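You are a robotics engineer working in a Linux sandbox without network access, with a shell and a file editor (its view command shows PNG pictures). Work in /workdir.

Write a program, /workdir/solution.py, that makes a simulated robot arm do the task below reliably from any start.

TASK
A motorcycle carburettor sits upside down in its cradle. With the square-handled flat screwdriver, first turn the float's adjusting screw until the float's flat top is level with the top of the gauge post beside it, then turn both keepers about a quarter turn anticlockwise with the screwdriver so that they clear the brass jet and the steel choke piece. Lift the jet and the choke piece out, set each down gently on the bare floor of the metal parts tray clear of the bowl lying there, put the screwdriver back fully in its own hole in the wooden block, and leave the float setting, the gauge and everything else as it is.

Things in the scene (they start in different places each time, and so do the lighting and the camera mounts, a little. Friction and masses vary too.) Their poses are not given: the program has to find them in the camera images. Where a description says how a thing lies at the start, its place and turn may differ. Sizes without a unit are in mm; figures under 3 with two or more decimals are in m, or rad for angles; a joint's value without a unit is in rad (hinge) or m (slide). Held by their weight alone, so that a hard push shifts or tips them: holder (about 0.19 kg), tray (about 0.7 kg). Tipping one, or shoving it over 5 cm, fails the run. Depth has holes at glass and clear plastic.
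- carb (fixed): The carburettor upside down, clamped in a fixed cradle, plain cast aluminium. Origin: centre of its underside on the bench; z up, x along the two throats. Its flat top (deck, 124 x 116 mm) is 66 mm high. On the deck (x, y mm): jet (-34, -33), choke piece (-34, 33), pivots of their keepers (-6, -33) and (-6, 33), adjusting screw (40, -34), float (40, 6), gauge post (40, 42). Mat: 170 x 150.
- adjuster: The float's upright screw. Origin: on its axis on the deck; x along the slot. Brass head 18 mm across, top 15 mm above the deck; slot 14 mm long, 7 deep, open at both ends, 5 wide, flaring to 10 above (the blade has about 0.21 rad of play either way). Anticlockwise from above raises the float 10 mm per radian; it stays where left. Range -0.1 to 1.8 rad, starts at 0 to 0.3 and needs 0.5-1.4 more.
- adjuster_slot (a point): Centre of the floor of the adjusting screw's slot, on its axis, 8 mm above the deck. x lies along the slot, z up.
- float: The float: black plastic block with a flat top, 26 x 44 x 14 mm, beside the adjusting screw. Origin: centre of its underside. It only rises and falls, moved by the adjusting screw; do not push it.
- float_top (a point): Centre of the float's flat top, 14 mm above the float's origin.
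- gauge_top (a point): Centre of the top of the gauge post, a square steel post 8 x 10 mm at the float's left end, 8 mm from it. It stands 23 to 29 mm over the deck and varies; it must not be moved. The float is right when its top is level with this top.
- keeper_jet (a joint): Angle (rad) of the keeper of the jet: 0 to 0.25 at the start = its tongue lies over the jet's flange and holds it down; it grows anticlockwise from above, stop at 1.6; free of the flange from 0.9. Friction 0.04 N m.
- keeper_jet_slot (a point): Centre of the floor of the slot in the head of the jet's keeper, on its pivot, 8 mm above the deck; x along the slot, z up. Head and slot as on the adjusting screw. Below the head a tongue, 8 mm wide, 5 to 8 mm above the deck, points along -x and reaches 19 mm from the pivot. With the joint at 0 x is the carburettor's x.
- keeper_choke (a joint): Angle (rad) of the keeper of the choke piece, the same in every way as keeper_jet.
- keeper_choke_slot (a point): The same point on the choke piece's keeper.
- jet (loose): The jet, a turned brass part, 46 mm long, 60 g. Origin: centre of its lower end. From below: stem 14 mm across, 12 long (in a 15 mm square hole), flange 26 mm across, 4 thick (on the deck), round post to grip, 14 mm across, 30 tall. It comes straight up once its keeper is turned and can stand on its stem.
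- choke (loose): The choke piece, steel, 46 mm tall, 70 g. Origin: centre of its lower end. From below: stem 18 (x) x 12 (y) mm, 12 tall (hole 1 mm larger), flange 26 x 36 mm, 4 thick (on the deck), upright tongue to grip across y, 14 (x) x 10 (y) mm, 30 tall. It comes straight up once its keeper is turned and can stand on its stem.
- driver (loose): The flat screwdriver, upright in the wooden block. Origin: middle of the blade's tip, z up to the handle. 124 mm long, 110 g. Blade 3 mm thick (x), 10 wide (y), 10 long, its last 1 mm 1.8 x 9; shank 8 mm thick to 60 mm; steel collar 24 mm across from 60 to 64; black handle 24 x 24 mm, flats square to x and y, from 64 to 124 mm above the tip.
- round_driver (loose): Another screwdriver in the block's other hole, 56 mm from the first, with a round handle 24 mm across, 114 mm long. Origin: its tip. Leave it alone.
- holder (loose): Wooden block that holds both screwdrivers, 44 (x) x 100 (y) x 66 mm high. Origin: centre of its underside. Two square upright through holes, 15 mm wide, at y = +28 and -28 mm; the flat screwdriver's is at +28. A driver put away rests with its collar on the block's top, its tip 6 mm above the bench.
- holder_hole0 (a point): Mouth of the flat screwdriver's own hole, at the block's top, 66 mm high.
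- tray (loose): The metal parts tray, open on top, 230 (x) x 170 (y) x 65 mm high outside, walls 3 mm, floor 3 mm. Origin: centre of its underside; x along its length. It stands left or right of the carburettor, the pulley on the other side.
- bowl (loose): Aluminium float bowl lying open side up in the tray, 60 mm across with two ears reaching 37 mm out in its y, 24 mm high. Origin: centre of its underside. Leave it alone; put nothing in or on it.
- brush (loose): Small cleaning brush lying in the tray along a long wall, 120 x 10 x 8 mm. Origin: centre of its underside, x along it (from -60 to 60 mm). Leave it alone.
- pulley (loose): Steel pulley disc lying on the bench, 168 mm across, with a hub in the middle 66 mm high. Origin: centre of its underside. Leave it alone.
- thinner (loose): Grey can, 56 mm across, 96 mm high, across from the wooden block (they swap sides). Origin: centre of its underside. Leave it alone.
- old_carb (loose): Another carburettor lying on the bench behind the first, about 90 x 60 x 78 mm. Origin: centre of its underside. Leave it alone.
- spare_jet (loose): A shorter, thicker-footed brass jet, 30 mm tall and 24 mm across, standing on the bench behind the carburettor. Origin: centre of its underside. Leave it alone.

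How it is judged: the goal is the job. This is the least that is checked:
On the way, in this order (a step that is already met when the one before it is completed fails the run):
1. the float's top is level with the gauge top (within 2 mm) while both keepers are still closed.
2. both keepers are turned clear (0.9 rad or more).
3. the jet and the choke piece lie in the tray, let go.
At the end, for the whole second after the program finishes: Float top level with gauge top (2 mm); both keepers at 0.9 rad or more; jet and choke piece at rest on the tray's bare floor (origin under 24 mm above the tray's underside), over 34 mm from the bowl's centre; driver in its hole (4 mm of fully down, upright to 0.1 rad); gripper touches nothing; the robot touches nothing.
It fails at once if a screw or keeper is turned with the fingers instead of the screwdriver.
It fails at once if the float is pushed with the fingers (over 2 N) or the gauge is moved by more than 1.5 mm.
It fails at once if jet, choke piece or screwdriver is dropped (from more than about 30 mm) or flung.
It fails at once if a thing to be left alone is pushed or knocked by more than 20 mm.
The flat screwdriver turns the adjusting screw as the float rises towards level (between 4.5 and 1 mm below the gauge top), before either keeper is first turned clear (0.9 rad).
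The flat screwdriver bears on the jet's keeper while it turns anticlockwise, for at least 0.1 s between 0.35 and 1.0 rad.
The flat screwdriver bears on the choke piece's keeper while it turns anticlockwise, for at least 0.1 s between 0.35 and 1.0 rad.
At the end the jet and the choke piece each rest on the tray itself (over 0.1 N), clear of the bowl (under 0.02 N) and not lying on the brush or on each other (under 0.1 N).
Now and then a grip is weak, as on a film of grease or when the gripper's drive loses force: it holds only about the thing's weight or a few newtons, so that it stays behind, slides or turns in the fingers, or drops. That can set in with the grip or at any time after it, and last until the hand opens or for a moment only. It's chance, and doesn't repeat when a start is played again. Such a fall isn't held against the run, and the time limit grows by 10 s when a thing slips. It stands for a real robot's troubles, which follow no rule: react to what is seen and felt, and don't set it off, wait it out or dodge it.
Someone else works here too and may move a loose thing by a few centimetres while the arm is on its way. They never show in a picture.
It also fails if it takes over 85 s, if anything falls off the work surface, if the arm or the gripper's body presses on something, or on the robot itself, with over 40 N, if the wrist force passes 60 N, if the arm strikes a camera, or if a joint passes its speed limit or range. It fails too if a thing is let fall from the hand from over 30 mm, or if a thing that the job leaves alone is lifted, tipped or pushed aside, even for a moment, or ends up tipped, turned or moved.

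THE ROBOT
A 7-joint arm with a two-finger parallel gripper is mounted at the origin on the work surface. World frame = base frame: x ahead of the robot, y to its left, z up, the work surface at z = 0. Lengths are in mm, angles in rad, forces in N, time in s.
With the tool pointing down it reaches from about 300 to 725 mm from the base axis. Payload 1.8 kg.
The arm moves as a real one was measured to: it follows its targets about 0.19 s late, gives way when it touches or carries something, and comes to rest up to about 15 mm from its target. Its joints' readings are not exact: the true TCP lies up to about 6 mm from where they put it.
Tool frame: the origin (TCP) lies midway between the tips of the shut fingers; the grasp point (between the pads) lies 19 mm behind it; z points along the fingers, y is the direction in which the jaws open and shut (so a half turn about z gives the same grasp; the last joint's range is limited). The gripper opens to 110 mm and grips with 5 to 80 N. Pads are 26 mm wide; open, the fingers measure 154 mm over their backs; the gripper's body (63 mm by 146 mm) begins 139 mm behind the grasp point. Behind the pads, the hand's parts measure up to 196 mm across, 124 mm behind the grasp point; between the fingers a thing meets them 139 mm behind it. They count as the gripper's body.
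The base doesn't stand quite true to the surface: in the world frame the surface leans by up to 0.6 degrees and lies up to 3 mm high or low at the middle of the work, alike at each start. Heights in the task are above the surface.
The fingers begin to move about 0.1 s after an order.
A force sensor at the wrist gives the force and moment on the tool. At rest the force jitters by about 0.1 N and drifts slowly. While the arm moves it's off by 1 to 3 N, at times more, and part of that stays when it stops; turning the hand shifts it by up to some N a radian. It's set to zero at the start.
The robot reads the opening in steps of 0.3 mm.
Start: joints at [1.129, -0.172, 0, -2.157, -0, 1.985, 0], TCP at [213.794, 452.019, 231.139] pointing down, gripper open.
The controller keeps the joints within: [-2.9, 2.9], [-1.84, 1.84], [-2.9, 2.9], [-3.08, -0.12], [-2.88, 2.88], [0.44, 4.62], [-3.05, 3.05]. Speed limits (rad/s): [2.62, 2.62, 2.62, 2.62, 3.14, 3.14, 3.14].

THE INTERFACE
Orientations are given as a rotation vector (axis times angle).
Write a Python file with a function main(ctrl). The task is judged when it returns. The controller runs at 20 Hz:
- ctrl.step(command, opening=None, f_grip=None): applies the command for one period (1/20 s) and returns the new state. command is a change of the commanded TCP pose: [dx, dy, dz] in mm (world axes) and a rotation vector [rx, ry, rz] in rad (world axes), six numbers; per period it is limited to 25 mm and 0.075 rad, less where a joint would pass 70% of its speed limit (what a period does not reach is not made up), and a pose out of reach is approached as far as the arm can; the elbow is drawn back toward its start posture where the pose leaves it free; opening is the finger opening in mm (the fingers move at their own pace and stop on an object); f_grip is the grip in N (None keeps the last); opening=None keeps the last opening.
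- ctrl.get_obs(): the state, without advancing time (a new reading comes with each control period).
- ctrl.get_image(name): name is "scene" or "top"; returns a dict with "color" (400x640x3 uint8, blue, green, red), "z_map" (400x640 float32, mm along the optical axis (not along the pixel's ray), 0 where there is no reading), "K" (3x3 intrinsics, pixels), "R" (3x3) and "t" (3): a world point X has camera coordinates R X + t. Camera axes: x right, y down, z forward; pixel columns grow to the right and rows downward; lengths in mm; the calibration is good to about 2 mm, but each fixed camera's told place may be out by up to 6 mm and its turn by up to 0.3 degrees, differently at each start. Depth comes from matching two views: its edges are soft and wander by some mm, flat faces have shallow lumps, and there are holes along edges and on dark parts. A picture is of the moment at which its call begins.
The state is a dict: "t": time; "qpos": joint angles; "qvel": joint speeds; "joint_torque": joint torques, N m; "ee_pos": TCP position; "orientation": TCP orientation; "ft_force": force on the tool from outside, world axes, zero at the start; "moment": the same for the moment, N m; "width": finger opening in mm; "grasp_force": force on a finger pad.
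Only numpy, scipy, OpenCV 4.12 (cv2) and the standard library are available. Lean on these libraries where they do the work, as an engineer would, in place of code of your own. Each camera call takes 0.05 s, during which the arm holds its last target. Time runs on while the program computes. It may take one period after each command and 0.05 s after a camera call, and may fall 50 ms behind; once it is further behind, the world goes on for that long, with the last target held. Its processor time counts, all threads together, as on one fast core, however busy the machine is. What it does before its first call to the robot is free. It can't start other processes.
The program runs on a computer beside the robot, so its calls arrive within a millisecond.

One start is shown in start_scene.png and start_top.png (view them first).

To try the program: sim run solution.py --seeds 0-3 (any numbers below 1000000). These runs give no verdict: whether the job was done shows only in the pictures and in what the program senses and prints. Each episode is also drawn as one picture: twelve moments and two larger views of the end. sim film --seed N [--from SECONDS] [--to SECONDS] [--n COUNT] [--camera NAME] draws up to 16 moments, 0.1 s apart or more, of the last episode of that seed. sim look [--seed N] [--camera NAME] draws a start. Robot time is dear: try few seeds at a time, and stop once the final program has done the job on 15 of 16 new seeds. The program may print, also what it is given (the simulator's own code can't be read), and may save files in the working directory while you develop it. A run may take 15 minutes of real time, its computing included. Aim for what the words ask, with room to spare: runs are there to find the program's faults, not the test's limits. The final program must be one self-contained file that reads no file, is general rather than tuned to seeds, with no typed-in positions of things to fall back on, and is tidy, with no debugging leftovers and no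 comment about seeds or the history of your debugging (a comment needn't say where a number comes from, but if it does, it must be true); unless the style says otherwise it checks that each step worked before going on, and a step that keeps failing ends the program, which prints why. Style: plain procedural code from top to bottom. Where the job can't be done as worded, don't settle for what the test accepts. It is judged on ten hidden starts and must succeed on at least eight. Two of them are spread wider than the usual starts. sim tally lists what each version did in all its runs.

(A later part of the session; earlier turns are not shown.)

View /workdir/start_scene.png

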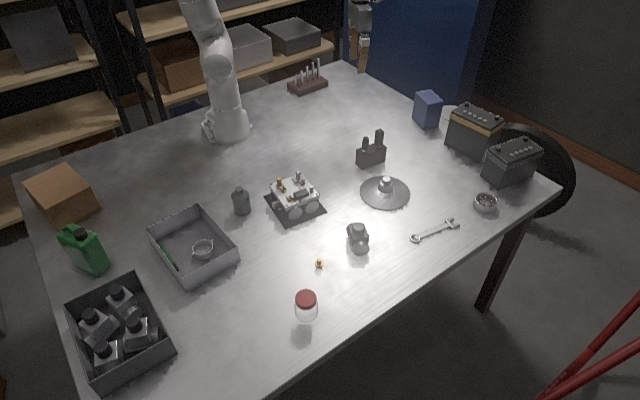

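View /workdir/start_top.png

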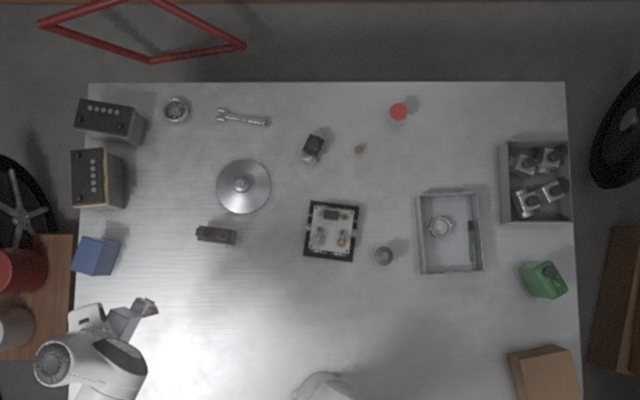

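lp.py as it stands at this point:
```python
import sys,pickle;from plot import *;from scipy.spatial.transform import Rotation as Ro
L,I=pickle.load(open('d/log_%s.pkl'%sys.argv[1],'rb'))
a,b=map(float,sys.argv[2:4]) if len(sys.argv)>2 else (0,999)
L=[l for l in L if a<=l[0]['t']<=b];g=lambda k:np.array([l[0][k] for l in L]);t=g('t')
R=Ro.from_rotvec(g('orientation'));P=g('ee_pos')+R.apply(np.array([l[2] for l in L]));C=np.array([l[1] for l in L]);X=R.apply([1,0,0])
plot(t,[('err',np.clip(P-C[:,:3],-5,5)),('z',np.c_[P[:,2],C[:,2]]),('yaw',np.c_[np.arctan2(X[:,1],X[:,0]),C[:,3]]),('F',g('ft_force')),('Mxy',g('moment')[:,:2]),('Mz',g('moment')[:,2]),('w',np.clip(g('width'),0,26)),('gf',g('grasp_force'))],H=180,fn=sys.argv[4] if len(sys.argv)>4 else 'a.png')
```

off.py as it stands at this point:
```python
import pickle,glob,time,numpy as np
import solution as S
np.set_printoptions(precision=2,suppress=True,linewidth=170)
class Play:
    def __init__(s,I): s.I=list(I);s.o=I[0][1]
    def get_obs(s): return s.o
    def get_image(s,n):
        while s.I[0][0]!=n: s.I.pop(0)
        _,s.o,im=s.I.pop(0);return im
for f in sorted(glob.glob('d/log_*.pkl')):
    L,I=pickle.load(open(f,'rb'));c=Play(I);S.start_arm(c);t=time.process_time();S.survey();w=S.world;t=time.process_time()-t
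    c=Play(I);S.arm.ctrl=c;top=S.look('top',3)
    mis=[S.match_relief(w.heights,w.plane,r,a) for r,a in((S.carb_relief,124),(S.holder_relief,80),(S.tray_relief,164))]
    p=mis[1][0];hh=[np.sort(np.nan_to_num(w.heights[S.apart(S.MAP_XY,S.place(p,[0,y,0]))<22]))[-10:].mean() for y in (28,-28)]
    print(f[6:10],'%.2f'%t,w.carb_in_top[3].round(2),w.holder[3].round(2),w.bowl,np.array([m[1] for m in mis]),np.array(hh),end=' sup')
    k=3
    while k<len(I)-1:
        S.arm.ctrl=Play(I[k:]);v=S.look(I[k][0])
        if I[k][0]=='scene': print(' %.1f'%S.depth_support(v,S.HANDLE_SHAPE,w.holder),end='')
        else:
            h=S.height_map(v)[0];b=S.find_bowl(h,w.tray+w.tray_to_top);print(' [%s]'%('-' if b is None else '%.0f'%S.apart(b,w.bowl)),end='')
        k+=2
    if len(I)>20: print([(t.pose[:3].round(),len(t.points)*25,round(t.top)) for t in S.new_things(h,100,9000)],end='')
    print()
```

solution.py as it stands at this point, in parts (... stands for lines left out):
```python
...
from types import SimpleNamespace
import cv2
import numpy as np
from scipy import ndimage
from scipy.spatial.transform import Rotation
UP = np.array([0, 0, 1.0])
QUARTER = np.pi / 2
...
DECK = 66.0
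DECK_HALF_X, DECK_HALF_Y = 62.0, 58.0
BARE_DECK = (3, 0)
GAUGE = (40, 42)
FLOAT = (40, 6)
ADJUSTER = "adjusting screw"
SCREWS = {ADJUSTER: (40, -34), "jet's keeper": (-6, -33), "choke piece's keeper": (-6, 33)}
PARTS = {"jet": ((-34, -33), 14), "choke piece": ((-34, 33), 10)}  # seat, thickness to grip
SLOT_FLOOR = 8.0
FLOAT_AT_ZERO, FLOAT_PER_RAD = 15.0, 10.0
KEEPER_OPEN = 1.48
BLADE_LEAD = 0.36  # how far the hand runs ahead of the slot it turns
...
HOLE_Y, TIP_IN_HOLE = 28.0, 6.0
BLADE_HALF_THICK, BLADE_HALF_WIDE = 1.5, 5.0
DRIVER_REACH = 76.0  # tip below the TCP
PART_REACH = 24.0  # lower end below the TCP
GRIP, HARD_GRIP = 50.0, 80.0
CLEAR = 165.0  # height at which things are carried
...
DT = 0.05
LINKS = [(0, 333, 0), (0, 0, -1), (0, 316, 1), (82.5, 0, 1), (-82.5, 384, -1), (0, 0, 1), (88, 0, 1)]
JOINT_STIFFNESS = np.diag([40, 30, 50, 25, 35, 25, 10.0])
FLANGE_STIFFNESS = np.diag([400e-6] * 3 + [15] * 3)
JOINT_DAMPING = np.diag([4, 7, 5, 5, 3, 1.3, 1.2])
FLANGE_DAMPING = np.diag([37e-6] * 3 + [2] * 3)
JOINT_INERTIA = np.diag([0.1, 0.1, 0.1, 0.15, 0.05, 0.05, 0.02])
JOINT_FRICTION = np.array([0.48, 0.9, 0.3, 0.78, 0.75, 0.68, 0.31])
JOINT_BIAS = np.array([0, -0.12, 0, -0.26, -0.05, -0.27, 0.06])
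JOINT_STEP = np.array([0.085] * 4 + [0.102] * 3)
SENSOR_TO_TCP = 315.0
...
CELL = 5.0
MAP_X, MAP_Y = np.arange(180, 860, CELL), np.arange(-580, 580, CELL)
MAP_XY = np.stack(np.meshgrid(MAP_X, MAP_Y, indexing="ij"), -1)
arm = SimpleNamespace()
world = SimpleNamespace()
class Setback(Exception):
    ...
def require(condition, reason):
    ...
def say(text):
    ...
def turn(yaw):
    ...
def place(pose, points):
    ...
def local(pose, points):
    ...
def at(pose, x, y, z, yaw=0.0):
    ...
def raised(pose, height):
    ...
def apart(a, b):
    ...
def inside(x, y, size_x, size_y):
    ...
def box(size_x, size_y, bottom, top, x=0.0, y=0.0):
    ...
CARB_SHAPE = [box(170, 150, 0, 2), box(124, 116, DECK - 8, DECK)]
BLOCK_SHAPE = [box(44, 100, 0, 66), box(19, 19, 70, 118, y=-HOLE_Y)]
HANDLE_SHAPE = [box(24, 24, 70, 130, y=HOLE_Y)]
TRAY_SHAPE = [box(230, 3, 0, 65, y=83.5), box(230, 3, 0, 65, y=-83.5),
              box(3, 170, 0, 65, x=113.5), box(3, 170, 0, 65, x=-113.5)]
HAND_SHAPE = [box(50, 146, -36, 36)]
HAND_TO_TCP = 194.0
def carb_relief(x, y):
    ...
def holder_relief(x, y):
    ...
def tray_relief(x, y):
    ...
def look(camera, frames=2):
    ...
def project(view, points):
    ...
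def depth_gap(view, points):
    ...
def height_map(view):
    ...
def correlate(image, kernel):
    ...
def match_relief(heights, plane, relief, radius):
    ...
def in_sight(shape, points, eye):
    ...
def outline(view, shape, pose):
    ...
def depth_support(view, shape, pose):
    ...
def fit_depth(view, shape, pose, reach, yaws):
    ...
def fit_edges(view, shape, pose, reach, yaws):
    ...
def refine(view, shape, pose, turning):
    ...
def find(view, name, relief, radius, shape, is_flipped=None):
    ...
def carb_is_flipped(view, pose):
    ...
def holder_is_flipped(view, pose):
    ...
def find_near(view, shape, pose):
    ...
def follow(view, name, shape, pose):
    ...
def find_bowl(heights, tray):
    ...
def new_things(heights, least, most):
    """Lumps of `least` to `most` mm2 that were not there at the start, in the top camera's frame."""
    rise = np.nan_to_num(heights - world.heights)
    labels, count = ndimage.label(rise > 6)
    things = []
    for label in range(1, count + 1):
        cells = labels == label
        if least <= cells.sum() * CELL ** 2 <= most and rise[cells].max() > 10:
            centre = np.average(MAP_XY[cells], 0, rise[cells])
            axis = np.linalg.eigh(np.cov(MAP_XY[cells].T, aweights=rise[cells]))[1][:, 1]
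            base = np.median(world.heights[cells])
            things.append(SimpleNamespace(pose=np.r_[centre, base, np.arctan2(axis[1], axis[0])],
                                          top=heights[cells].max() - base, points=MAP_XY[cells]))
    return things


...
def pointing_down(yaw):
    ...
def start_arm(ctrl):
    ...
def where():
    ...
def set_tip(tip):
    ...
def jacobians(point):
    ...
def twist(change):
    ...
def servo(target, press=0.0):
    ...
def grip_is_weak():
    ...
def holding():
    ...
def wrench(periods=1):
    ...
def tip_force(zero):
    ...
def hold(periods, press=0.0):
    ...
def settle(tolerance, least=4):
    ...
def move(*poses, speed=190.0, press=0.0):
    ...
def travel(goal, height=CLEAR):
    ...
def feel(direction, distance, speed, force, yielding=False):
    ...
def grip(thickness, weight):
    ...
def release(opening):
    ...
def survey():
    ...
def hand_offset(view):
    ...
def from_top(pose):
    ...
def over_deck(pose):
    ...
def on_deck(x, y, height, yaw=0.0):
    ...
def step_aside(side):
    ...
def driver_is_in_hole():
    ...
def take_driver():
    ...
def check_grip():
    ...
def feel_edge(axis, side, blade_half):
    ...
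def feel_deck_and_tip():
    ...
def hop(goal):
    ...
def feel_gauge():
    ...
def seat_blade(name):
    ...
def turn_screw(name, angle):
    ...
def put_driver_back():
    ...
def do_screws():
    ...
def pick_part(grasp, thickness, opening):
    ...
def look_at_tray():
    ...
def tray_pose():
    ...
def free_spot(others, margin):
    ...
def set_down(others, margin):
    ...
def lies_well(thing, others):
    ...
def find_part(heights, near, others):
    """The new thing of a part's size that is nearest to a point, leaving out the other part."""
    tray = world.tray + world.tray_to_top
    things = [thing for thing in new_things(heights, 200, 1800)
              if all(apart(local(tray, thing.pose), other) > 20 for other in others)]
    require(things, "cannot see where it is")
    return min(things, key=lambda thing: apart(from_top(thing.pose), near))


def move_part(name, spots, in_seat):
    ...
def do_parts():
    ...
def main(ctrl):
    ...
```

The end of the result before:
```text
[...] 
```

```bash
cd /workdir; python3 - <<'E'
s=open('solution.py').read()
s=s.replace('''    rise = np.nan_to_num(heights - world.heights)
    labels, count = ndimage.label(rise > 6)
''','''    rise = np.nan_to_num(heights - ndimage.maximum_filter(np.nan_to_num(world.heights), 3))
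    by_arm = ndimage.binary_dilation(ndimage.binary_opening(np.isnan(heights), iterations=2), iterations=4)
    labels, count = ndimage.label(rise > 4)
''').replace('''        if least <= cells.sum() * CELL ** 2 <= most and rise[cells].max() > 10:''','''        if least <= cells.sum() * CELL ** 2 <= most and 8 < rise[cells].max() < 52 and not by_arm[cells].any():''').replace("base = np.median(world.heights[cells])","base = np.nanmedian(world.heights[cells])")
open('solution.py','w').write(s)
E
sed -i 's/(t.pose\[:3\].round(),len/(*t.pose[:3].round().tolist(),len/; s/h,100,9000/h,200,9000/' off.py; python3 off.py | sed 's/.*sup//'
cat > v12.py <<'E'
import pickle,cv2,numpy as np,solution as S
exec(open('off.py').read().split('for f in')[0])
def draw(view,shape,pose,r=26):
    p=S.project(view,S.place(pose,S.outline(view,shape,pose)[1]))[0];c0=np.round(p.mean(0))
    c=cv2.getRectSubPix(view['color'],(2*r+1,2*r+1),c0);c=np.clip((c/np.percentile(c,95))**.7*255,0,255).astype(np.uint8);c=cv2.resize(c,(450,450),interpolation=cv2.INTER_CUBIC);f=450/(2*r+1)
    for q in ((p-c0+r+.5)*f-.5): cv2.circle(c,tuple((q*16).astype(int)),12,(0,0,255),-1,cv2.LINE_AA,4)
    return c
out=[]
for n in ('3311','4037','3701','6447'):
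    L,I=pickle.load(open('d/log_%s.pkl'%n,'rb'));S.start_arm(Play(I));S.survey();S.arm.ctrl=Play(I);top=S.look('top',3);sc=S.look('scene');w=S.world
    out.append(np.vstack([draw(top,S.BLOCK_SHAPE+S.HANDLE_SHAPE,w.holder+w.scene_to_top),draw(sc,S.BLOCK_SHAPE+S.HANDLE_SHAPE,w.holder)]))
cv2.imwrite('a.png',np.hstack(out))
E
python3 v12.py
```

View /workdir/a.png

```text
 0.7 0.7 0.1
 0.8 0.6 0.1 0.1 [5] 0.6 [5] 0.7 [7] 0.6[(487.0, -350.0, 3.0, 825, 40), (513.0, -279.0, 2.0, 1050, 42)]
 0.7 0.6 0.0 0.1 [5] 0.0 [0] 0.0 [0] 0.1[(475.0, -246.0, 3.0, 1000, 40), (486.0, 554.0, -0.0, 1100, 24), (515.0, -319.0, 2.0, 675, 38), (529.0, -68.0, 82.0, 625, 12)]
 0.6 0.7 0.0 0.1 [0] 0.8 [0] 0.7 [0] 0.9[(636.0, 377.0, 2.0, 1225, 41), (655.0, 309.0, 5.0, 650, 39)]
 0.7 0.6
 0.6 0.7 0.1 0.1 [0] 0.6 [-] 0.6 [-] 0.7[(639.0, -300.0, 19.0, 1350, 40), (633.0, -352.0, 3.0, 900, 28)]
 0.8 0.8 0.1 0.1 [0] 0.1 [0] 0.1 [0] 0.1[(378.0, -277.0, 0.0, 2575, 27), (543.0, -206.0, 2.0, 750, 38), (578.0, -272.0, 3.0, 1050, 40)]
 0.7 0.7 0.0 0.0 [0] 0.0 [0] 0.0 [0] 0.7[(531.0, 236.0, 1.0, 700, 39), (547.0, -123.0, 81.0, 675, 12), (567.0, 166.0, 3.0, 1550, 39)]
 0.6 0.6
 0.7 0.8 0.0 0.1 [0] 0.6 [0] 0.8 [5] 0.7[(504.0, -229.0, 4.0, 675, 39), (572.0, -215.0, -0.0, 1175, 37)]
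 0.8 0.7 0.1 0.1 [0] 0.6 [5] 0.7 [0] 0.8[(481.0, 230.0, 3.0, 625, 42), (620.0, 218.0, 1.0, 1500, 44)]
```

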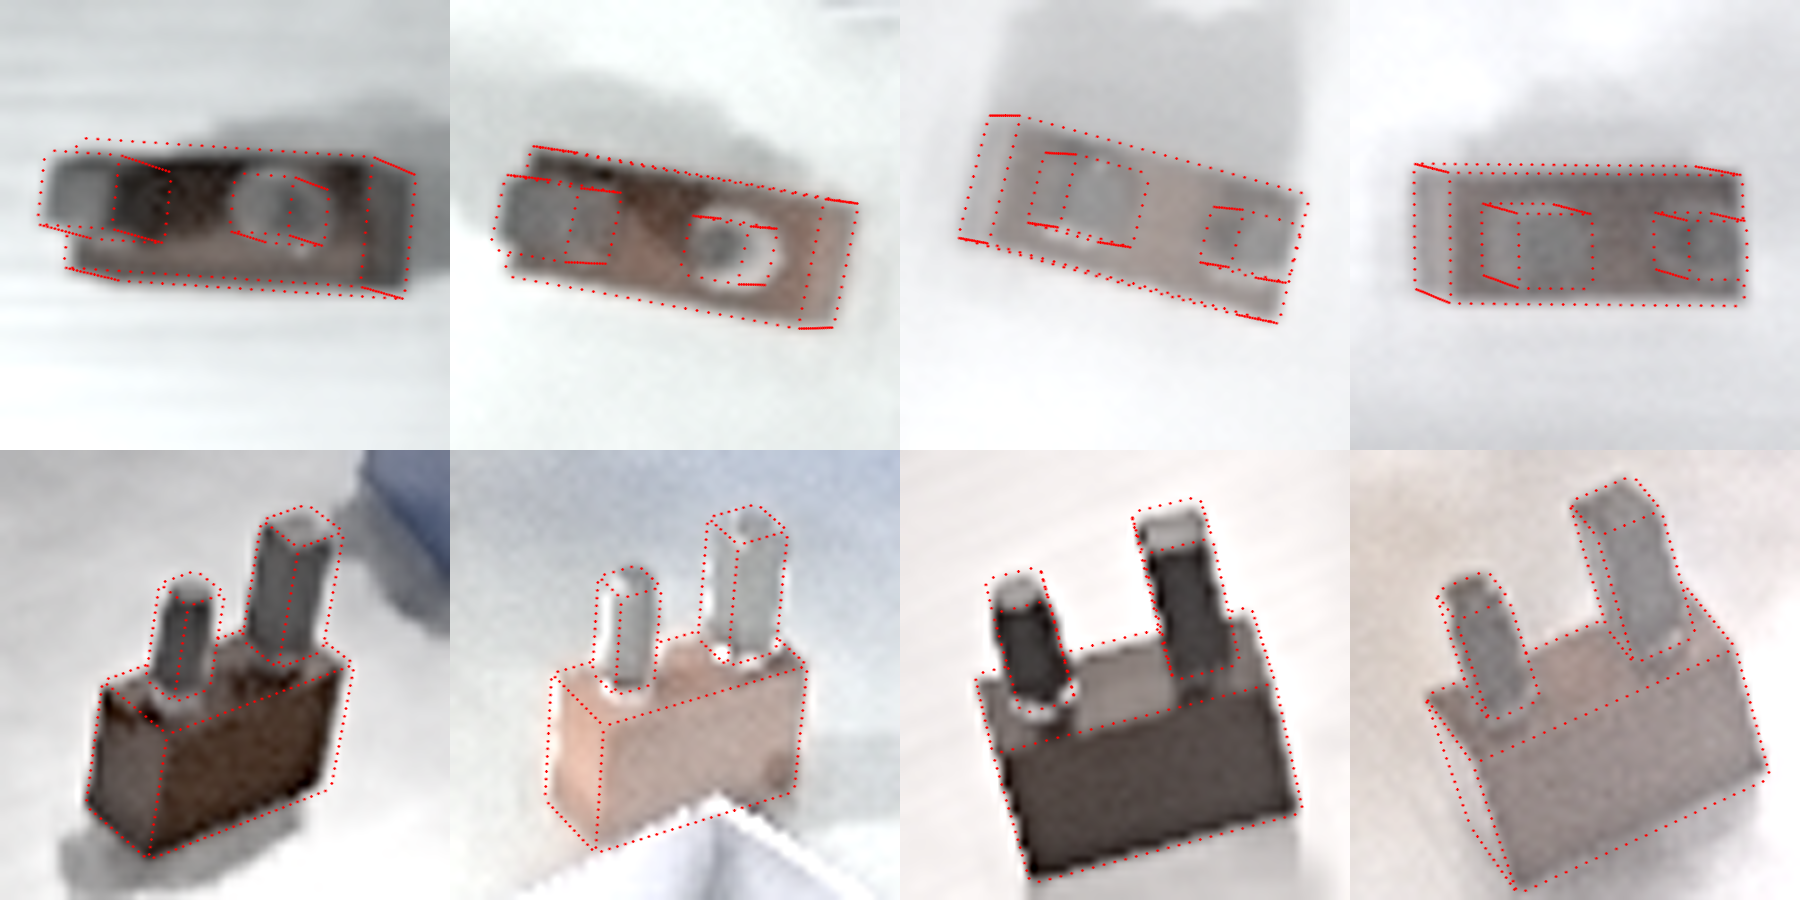

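```bash
cd /workdir; python3 - <<'E'
s=open('solution.py').read()
s=s.replace('''leaving out the other part."""
    tray = world.tray + world.tray_to_top
    things = [thing for thing in new_things(heights, 200, 1800)
              if all(''','''other than the other part and the float."""
    tray, float_top = world.tray + world.tray_to_top, place(world.carb_in_top, [*FLOAT, 0])
    things = [thing for thing in new_things(heights, 150, 2200)
              if (apart(thing.pose, float_top) > 20 or thing.top > 18)
              and all(''')
open('solution.py','w').write(s)
E
cat > hook.py <<'E'

_ts = turn_screw
def turn_screw(name, angle):
    _ts(name, angle)
    if name == ADJUSTER: world.want = angle * 10 + 15
    if name.startswith("choke") and not arm.slackened:
        hop(on_deck(*FLOAT, 32, 1.57)); settle(2); t = feel(-UP, 14, 9, 0.7)
        say("FLOAT-GAUGE %.2f" % (over_deck(t) - world.want))
_g = grip
def grip(a, b):
    p = arm.targets[-1].copy(); z = wrench(3); w = _g(a, b); say("grip %.1f shift %.1f f %s" % (w, apart(p, arm.targets[-1]), tip_force(z))); return w
_f = feel_deck_and_tip
def feel_deck_and_tip():
    c = world.carb.copy(); _f(); say("carb corr %s tip %s" % (world.carb - c, arm.tip))
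E
cat solution.py hook.py wrap.py > dev.py; sim run dev.py --seeds 11-18
```

```text
seed 11: ran (70.87 s, 0.87 s of it while the program computed)
  peaks (forces smoothed over 0.04 s; joint_speed as a share of its limit): {'wrist_N': 9.65, 'joint_speed': 0.48}
  printed:
      5.9 s  grip 21.9 shift 0.0 f [ 0.34 -0.15  0.21]
     18.2 s  carb corr [ 4.04 -0.41 -1.77  0.  ] tip [-1.75  0.   76.  ]
     20.8 s  gauge top is 26.0 mm over the deck
     26.1 s  adjusting screw turned to 1.09 rad against 0.049 N m
     32.3 s  jet's keeper turned to 1.46 rad against 0.053 N m
     38.7 s  choke piece's keeper turned to 1.46 rad against 0.055 N m
     40.8 s  FLOAT-GAUGE 0.01
     47.7 s  screwdriver is in its hole, -0.3 mm from the height it was taken at
     51.8 s  grip 10.2 shift 0.6 f [-0.17  0.33  1.68]
     57.1 s  jet is in the tray
     60.9 s  grip 7.3 shift 0.5 f [-0.55  3.08  1.52]
     66.2 s  choke piece is in the tray
     69.4 s  done
    log 5072
seed 12: ran (72.24 s, 0.74 s of it while the program computed)
  peaks (forces smoothed over 0.04 s; joint_speed as a share of its limit): {'wrist_N': 8.48, 'joint_speed': 0.42}
  printed:
      5.5 s  grip 21.9 shift 2.6 f [-0.12 -0.14  0.39]
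     17.9 s  carb corr [ 4.03 -1.19  2.06  0.  ] tip [ 4.39  0.   76.  ]
     20.5 s  gauge top is 28.6 mm over the deck
     25.4 s  adjusting screw turned to 1.35 rad against 0.046 N m
     31.7 s  jet's keeper turned to 1.46 rad against 0.043 N m
     38.0 s  choke piece's keeper turned to 1.46 rad against 0.057 N m
     41.0 s  FLOAT-GAUGE -0.10
     48.1 s  screwdriver is in its hole, -0.3 mm from the height it was taken at
     52.2 s  grip 10.2 shift 0.0 f [-0.17  0.05  0.28]
     57.5 s  jet is in the tray
     61.7 s  grip 7.6 shift 1.6 f [-0.02 -0.09 -0.42]
     67.5 s  choke piece is in the tray
     70.8 s  done
    log 3416
seed 13: stopped at 75.45 s: the program stopped with an error, or used up its computing time (75.45 s, 0.55 s of it while the program computed)
  peaks (forces smoothed over 0.04 s; joint_speed as a share of its limit): {'wrist_N': 9.32, 'joint_speed': 0.44}
  printed:
    Traceback (most recent call last):
      File "/workdir/dev.py", line 988, in main
        _pk.dump((c.L, c.I), open('/workdir/d/log_%s.pkl' % n, 'wb'))
        ~~~~~~~~^^^^^^^^^^^^^^^^^^^^^^^^^^^^^^^^^^^^^^^^^^^^^^^^^^^^^
    OSError: [Errno 27] File too large
      4.8 s  grip 23.4 shift 1.6 f [ 0.12 -0.13 -0.03]
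      5.6 s  setback: the screwdriver has left the fingers
      9.7 s  grip 23.4 shift 1.6 f [-0.22  0.06  0.04]
     10.4 s  setback: the screwdriver has left the fingers
     14.3 s  grip 21.6 shift 2.6 f [ 0.06 -0.27 -0.26]
     26.9 s  carb corr [11.05 -3.4  -3.2   0.  ] tip [ 4.06  0.   76.  ]
     29.1 s  gauge top is 28.7 mm over the deck
     33.5 s  adjusting screw turned to 1.36 rad against 0.055 N m
     38.6 s  jet's keeper turned to 1.47 rad against 0.058 N m
     44.0 s  choke piece's keeper turned to 1.47 rad against 0.059 N m
     46.8 s  FLOAT-GAUGE -0.12
     53.1 s  screwdriver is in its hole, -0.2 mm from the height it was taken at
     56.8 s  grip 6.1 shift 0.6 f [-0.1   0.03 -0.56]
     62.4 s  jet is in the tray
     66.7 s  grip 4.4 shift 0.5 f [-0.66  2.18  0.43]
     72.3 s  choke piece is in the tray
     75.5 s  done
    log 5257
seed 14: ran (71.6 s, 0.85 s of it while the program computed)
  peaks (forces smoothed over 0.04 s; joint_speed as a share of its limit): {'wrist_N': 8.11, 'joint_speed': 0.46}
  printed:
      5.6 s  grip 21.9 shift 0.0 f [-0.13  0.3  -0.49]
     18.1 s  carb corr [ 3.54 -5.87 -0.25  0.  ] tip [-0.98  0.   76.  ]
     20.2 s  gauge top is 28.3 mm over the deck
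     25.4 s  adjusting screw turned to 1.31 rad against 0.051 N m
     31.7 s  jet's keeper turned to 1.46 rad against 0.051 N m
     38.0 s  choke piece's keeper turned to 1.46 rad against 0.057 N m
     39.9 s  FLOAT-GAUGE 0.06
     47.3 s  screwdriver is in its hole, -0.3 mm from the height it was taken at
     51.1 s  grip 10.2 shift 0.0 f [-0.5  -0.41  1.82]
     56.8 s  jet is in the tray
     61.2 s  grip 7.6 shift 0.5 f [-0.7   1.25  1.94]
     67.0 s  choke piece is in the tray
     70.2 s  done
    log 4969
seed 15: ran (71.54 s, 0.74 s of it while the program computed)
  peaks (forces smoothed over 0.04 s; joint_speed as a share of its limit): {'wrist_N': 10.35, 'joint_speed': 0.64}
  printed:
      6.2 s  grip 22.5 shift 0.0 f [ 0.1 -0.2 -0. ]
     19.4 s  carb corr [ 2.13 -1.8  -2.69  0.  ] tip [-6.49  0.   76.  ]
     21.9 s  gauge top is 27.9 mm over the deck
     26.4 s  adjusting screw turned to 1.28 rad against 0.056 N m
     32.6 s  jet's keeper turned to 1.46 rad against 0.062 N m
     39.0 s  choke piece's keeper turned to 1.46 rad against 0.060 N m
     40.8 s  FLOAT-GAUGE 0.93
     48.0 s  screwdriver is in its hole, -0.2 mm from the height it was taken at
     52.0 s  grip 10.2 shift 0.6 f [ 0.03 -0.03  0.24]
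     57.7 s  jet is in the tray
     61.5 s  grip 7.3 shift 0.5 f [-0.2   0.37  0.72]
     67.0 s  choke piece is in the tray
     70.2 s  done
    log 4888
seed 16: ran (69.7 s, 0.95 s of it while the program computed)
  peaks (forces smoothed over 0.04 s; joint_speed as a share of its limit): {'wrist_N': 8.54, 'joint_speed': 0.43}
  printed:
      5.2 s  grip 21.9 shift 0.0 f [ 0.13 -0.1   0.25]
     17.4 s  carb corr [-1.24 -2.4  -2.46  0.  ] tip [ 2.9  0.  76. ]
     20.8 s  gauge top is 27.8 mm over the deck
     25.0 s  adjusting screw turned to 1.27 rad against 0.051 N m
     30.8 s  jet's keeper turned to 1.47 rad against 0.054 N m
     36.1 s  choke piece's keeper turned to 1.47 rad against 0.062 N m
     39.1 s  FLOAT-GAUGE -0.06
     45.6 s  screwdriver is in its hole, -0.2 mm from the height it was taken at
     49.6 s  grip 10.2 shift 0.0 f [-0.22 -0.    0.3 ]
     55.0 s  jet is in the tray
     59.2 s  grip 7.3 shift 0.5 f [-0.24  1.23  0.38]
     65.0 s  choke piece is in the tray
     68.2 s  done
    log 3809
seed 17: ran (68.16 s, 0.71 s of it while the program computed)
  peaks (forces smoothed over 0.04 s; joint_speed as a share of its limit): {'wrist_N': 8.09, 'joint_speed': 0.46}
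  printed:
      4.8 s  grip 21.9 shift 3.6 f [ 0.06 -0.29  0.3 ]
     17.1 s  carb corr [ 5.7  -2.9  -0.89  0.  ] tip [ 2.36  0.   76.  ]
     19.5 s  gauge top is 27.4 mm over the deck
     24.9 s  adjusting screw turned to 1.23 rad against 0.049 N m
     29.9 s  jet's keeper turned to 1.47 rad against 0.053 N m
     35.1 s  choke piece's keeper turned to 1.47 rad against 0.049 N m
     37.8 s  FLOAT-GAUGE 0.02
     44.5 s  screwdriver is in its hole, -0.2 mm from the height it was taken at
     48.2 s  grip 10.2 shift 0.0 f [-0.22  0.97 -0.06]
     54.0 s  jet is in the tray
     58.2 s  grip 7.3 shift 0.5 f [-0.88  2.7   1.92]
     63.6 s  choke piece is in the tray
     66.8 s  done
    log 4122
seed 18: ran (68.98 s, 0.73 s of it while the program computed)
  peaks (forces smoothed over 0.04 s; joint_speed as a share of its limit): {'wrist_N': 9.98, 'joint_speed': 0.5}
  printed:
      5.8 s  grip 21.9 shift 2.6 f [-0.28  0.03  0.24]
     18.1 s  carb corr [ 3.85 -1.06  0.04  0.  ] tip [-1.02  0.   76.  ]
     20.6 s  gauge top is 23.9 mm over the deck
     25.2 s  adjusting screw turned to 0.87 rad against 0.043 N m
     31.2 s  jet's keeper turned to 1.47 rad against 0.055 N m
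     36.6 s  choke piece's keeper turned to 1.47 rad against 0.054 N m
     39.0 s  FLOAT-GAUGE -0.09
     45.4 s  screwdriver is in its hole, -0.3 mm from the height it was taken at
     49.6 s  grip 10.2 shift 0.0 f [-0.22  0.15  1.51]
     54.4 s  jet is in the tray
     58.5 s  grip 7.3 shift 0.5 f [-0.52  2.66  1.36]
     64.3 s  choke piece is in the tray
     67.6 s  done
    log 5283
seed 11 drawn, picture: /workdir/pics/film_27_11.png
seed 12 drawn, picture: /workdir/pics/film_27_12.png
seed 13 drawn, picture: /workdir/pics/film_27_13.png
seed 14 drawn, picture: /workdir/pics/film_27_14.png
seed 15 drawn, picture: /workdir/pics/film_27_15.png
seed 16 drawn, picture: /workdir/pics/film_27_16.png
seed 17 drawn, picture: /workdir/pics/film_27_17.png
seed 18 drawn, picture: /workdir/pics/film_27_18.png
8 run
```

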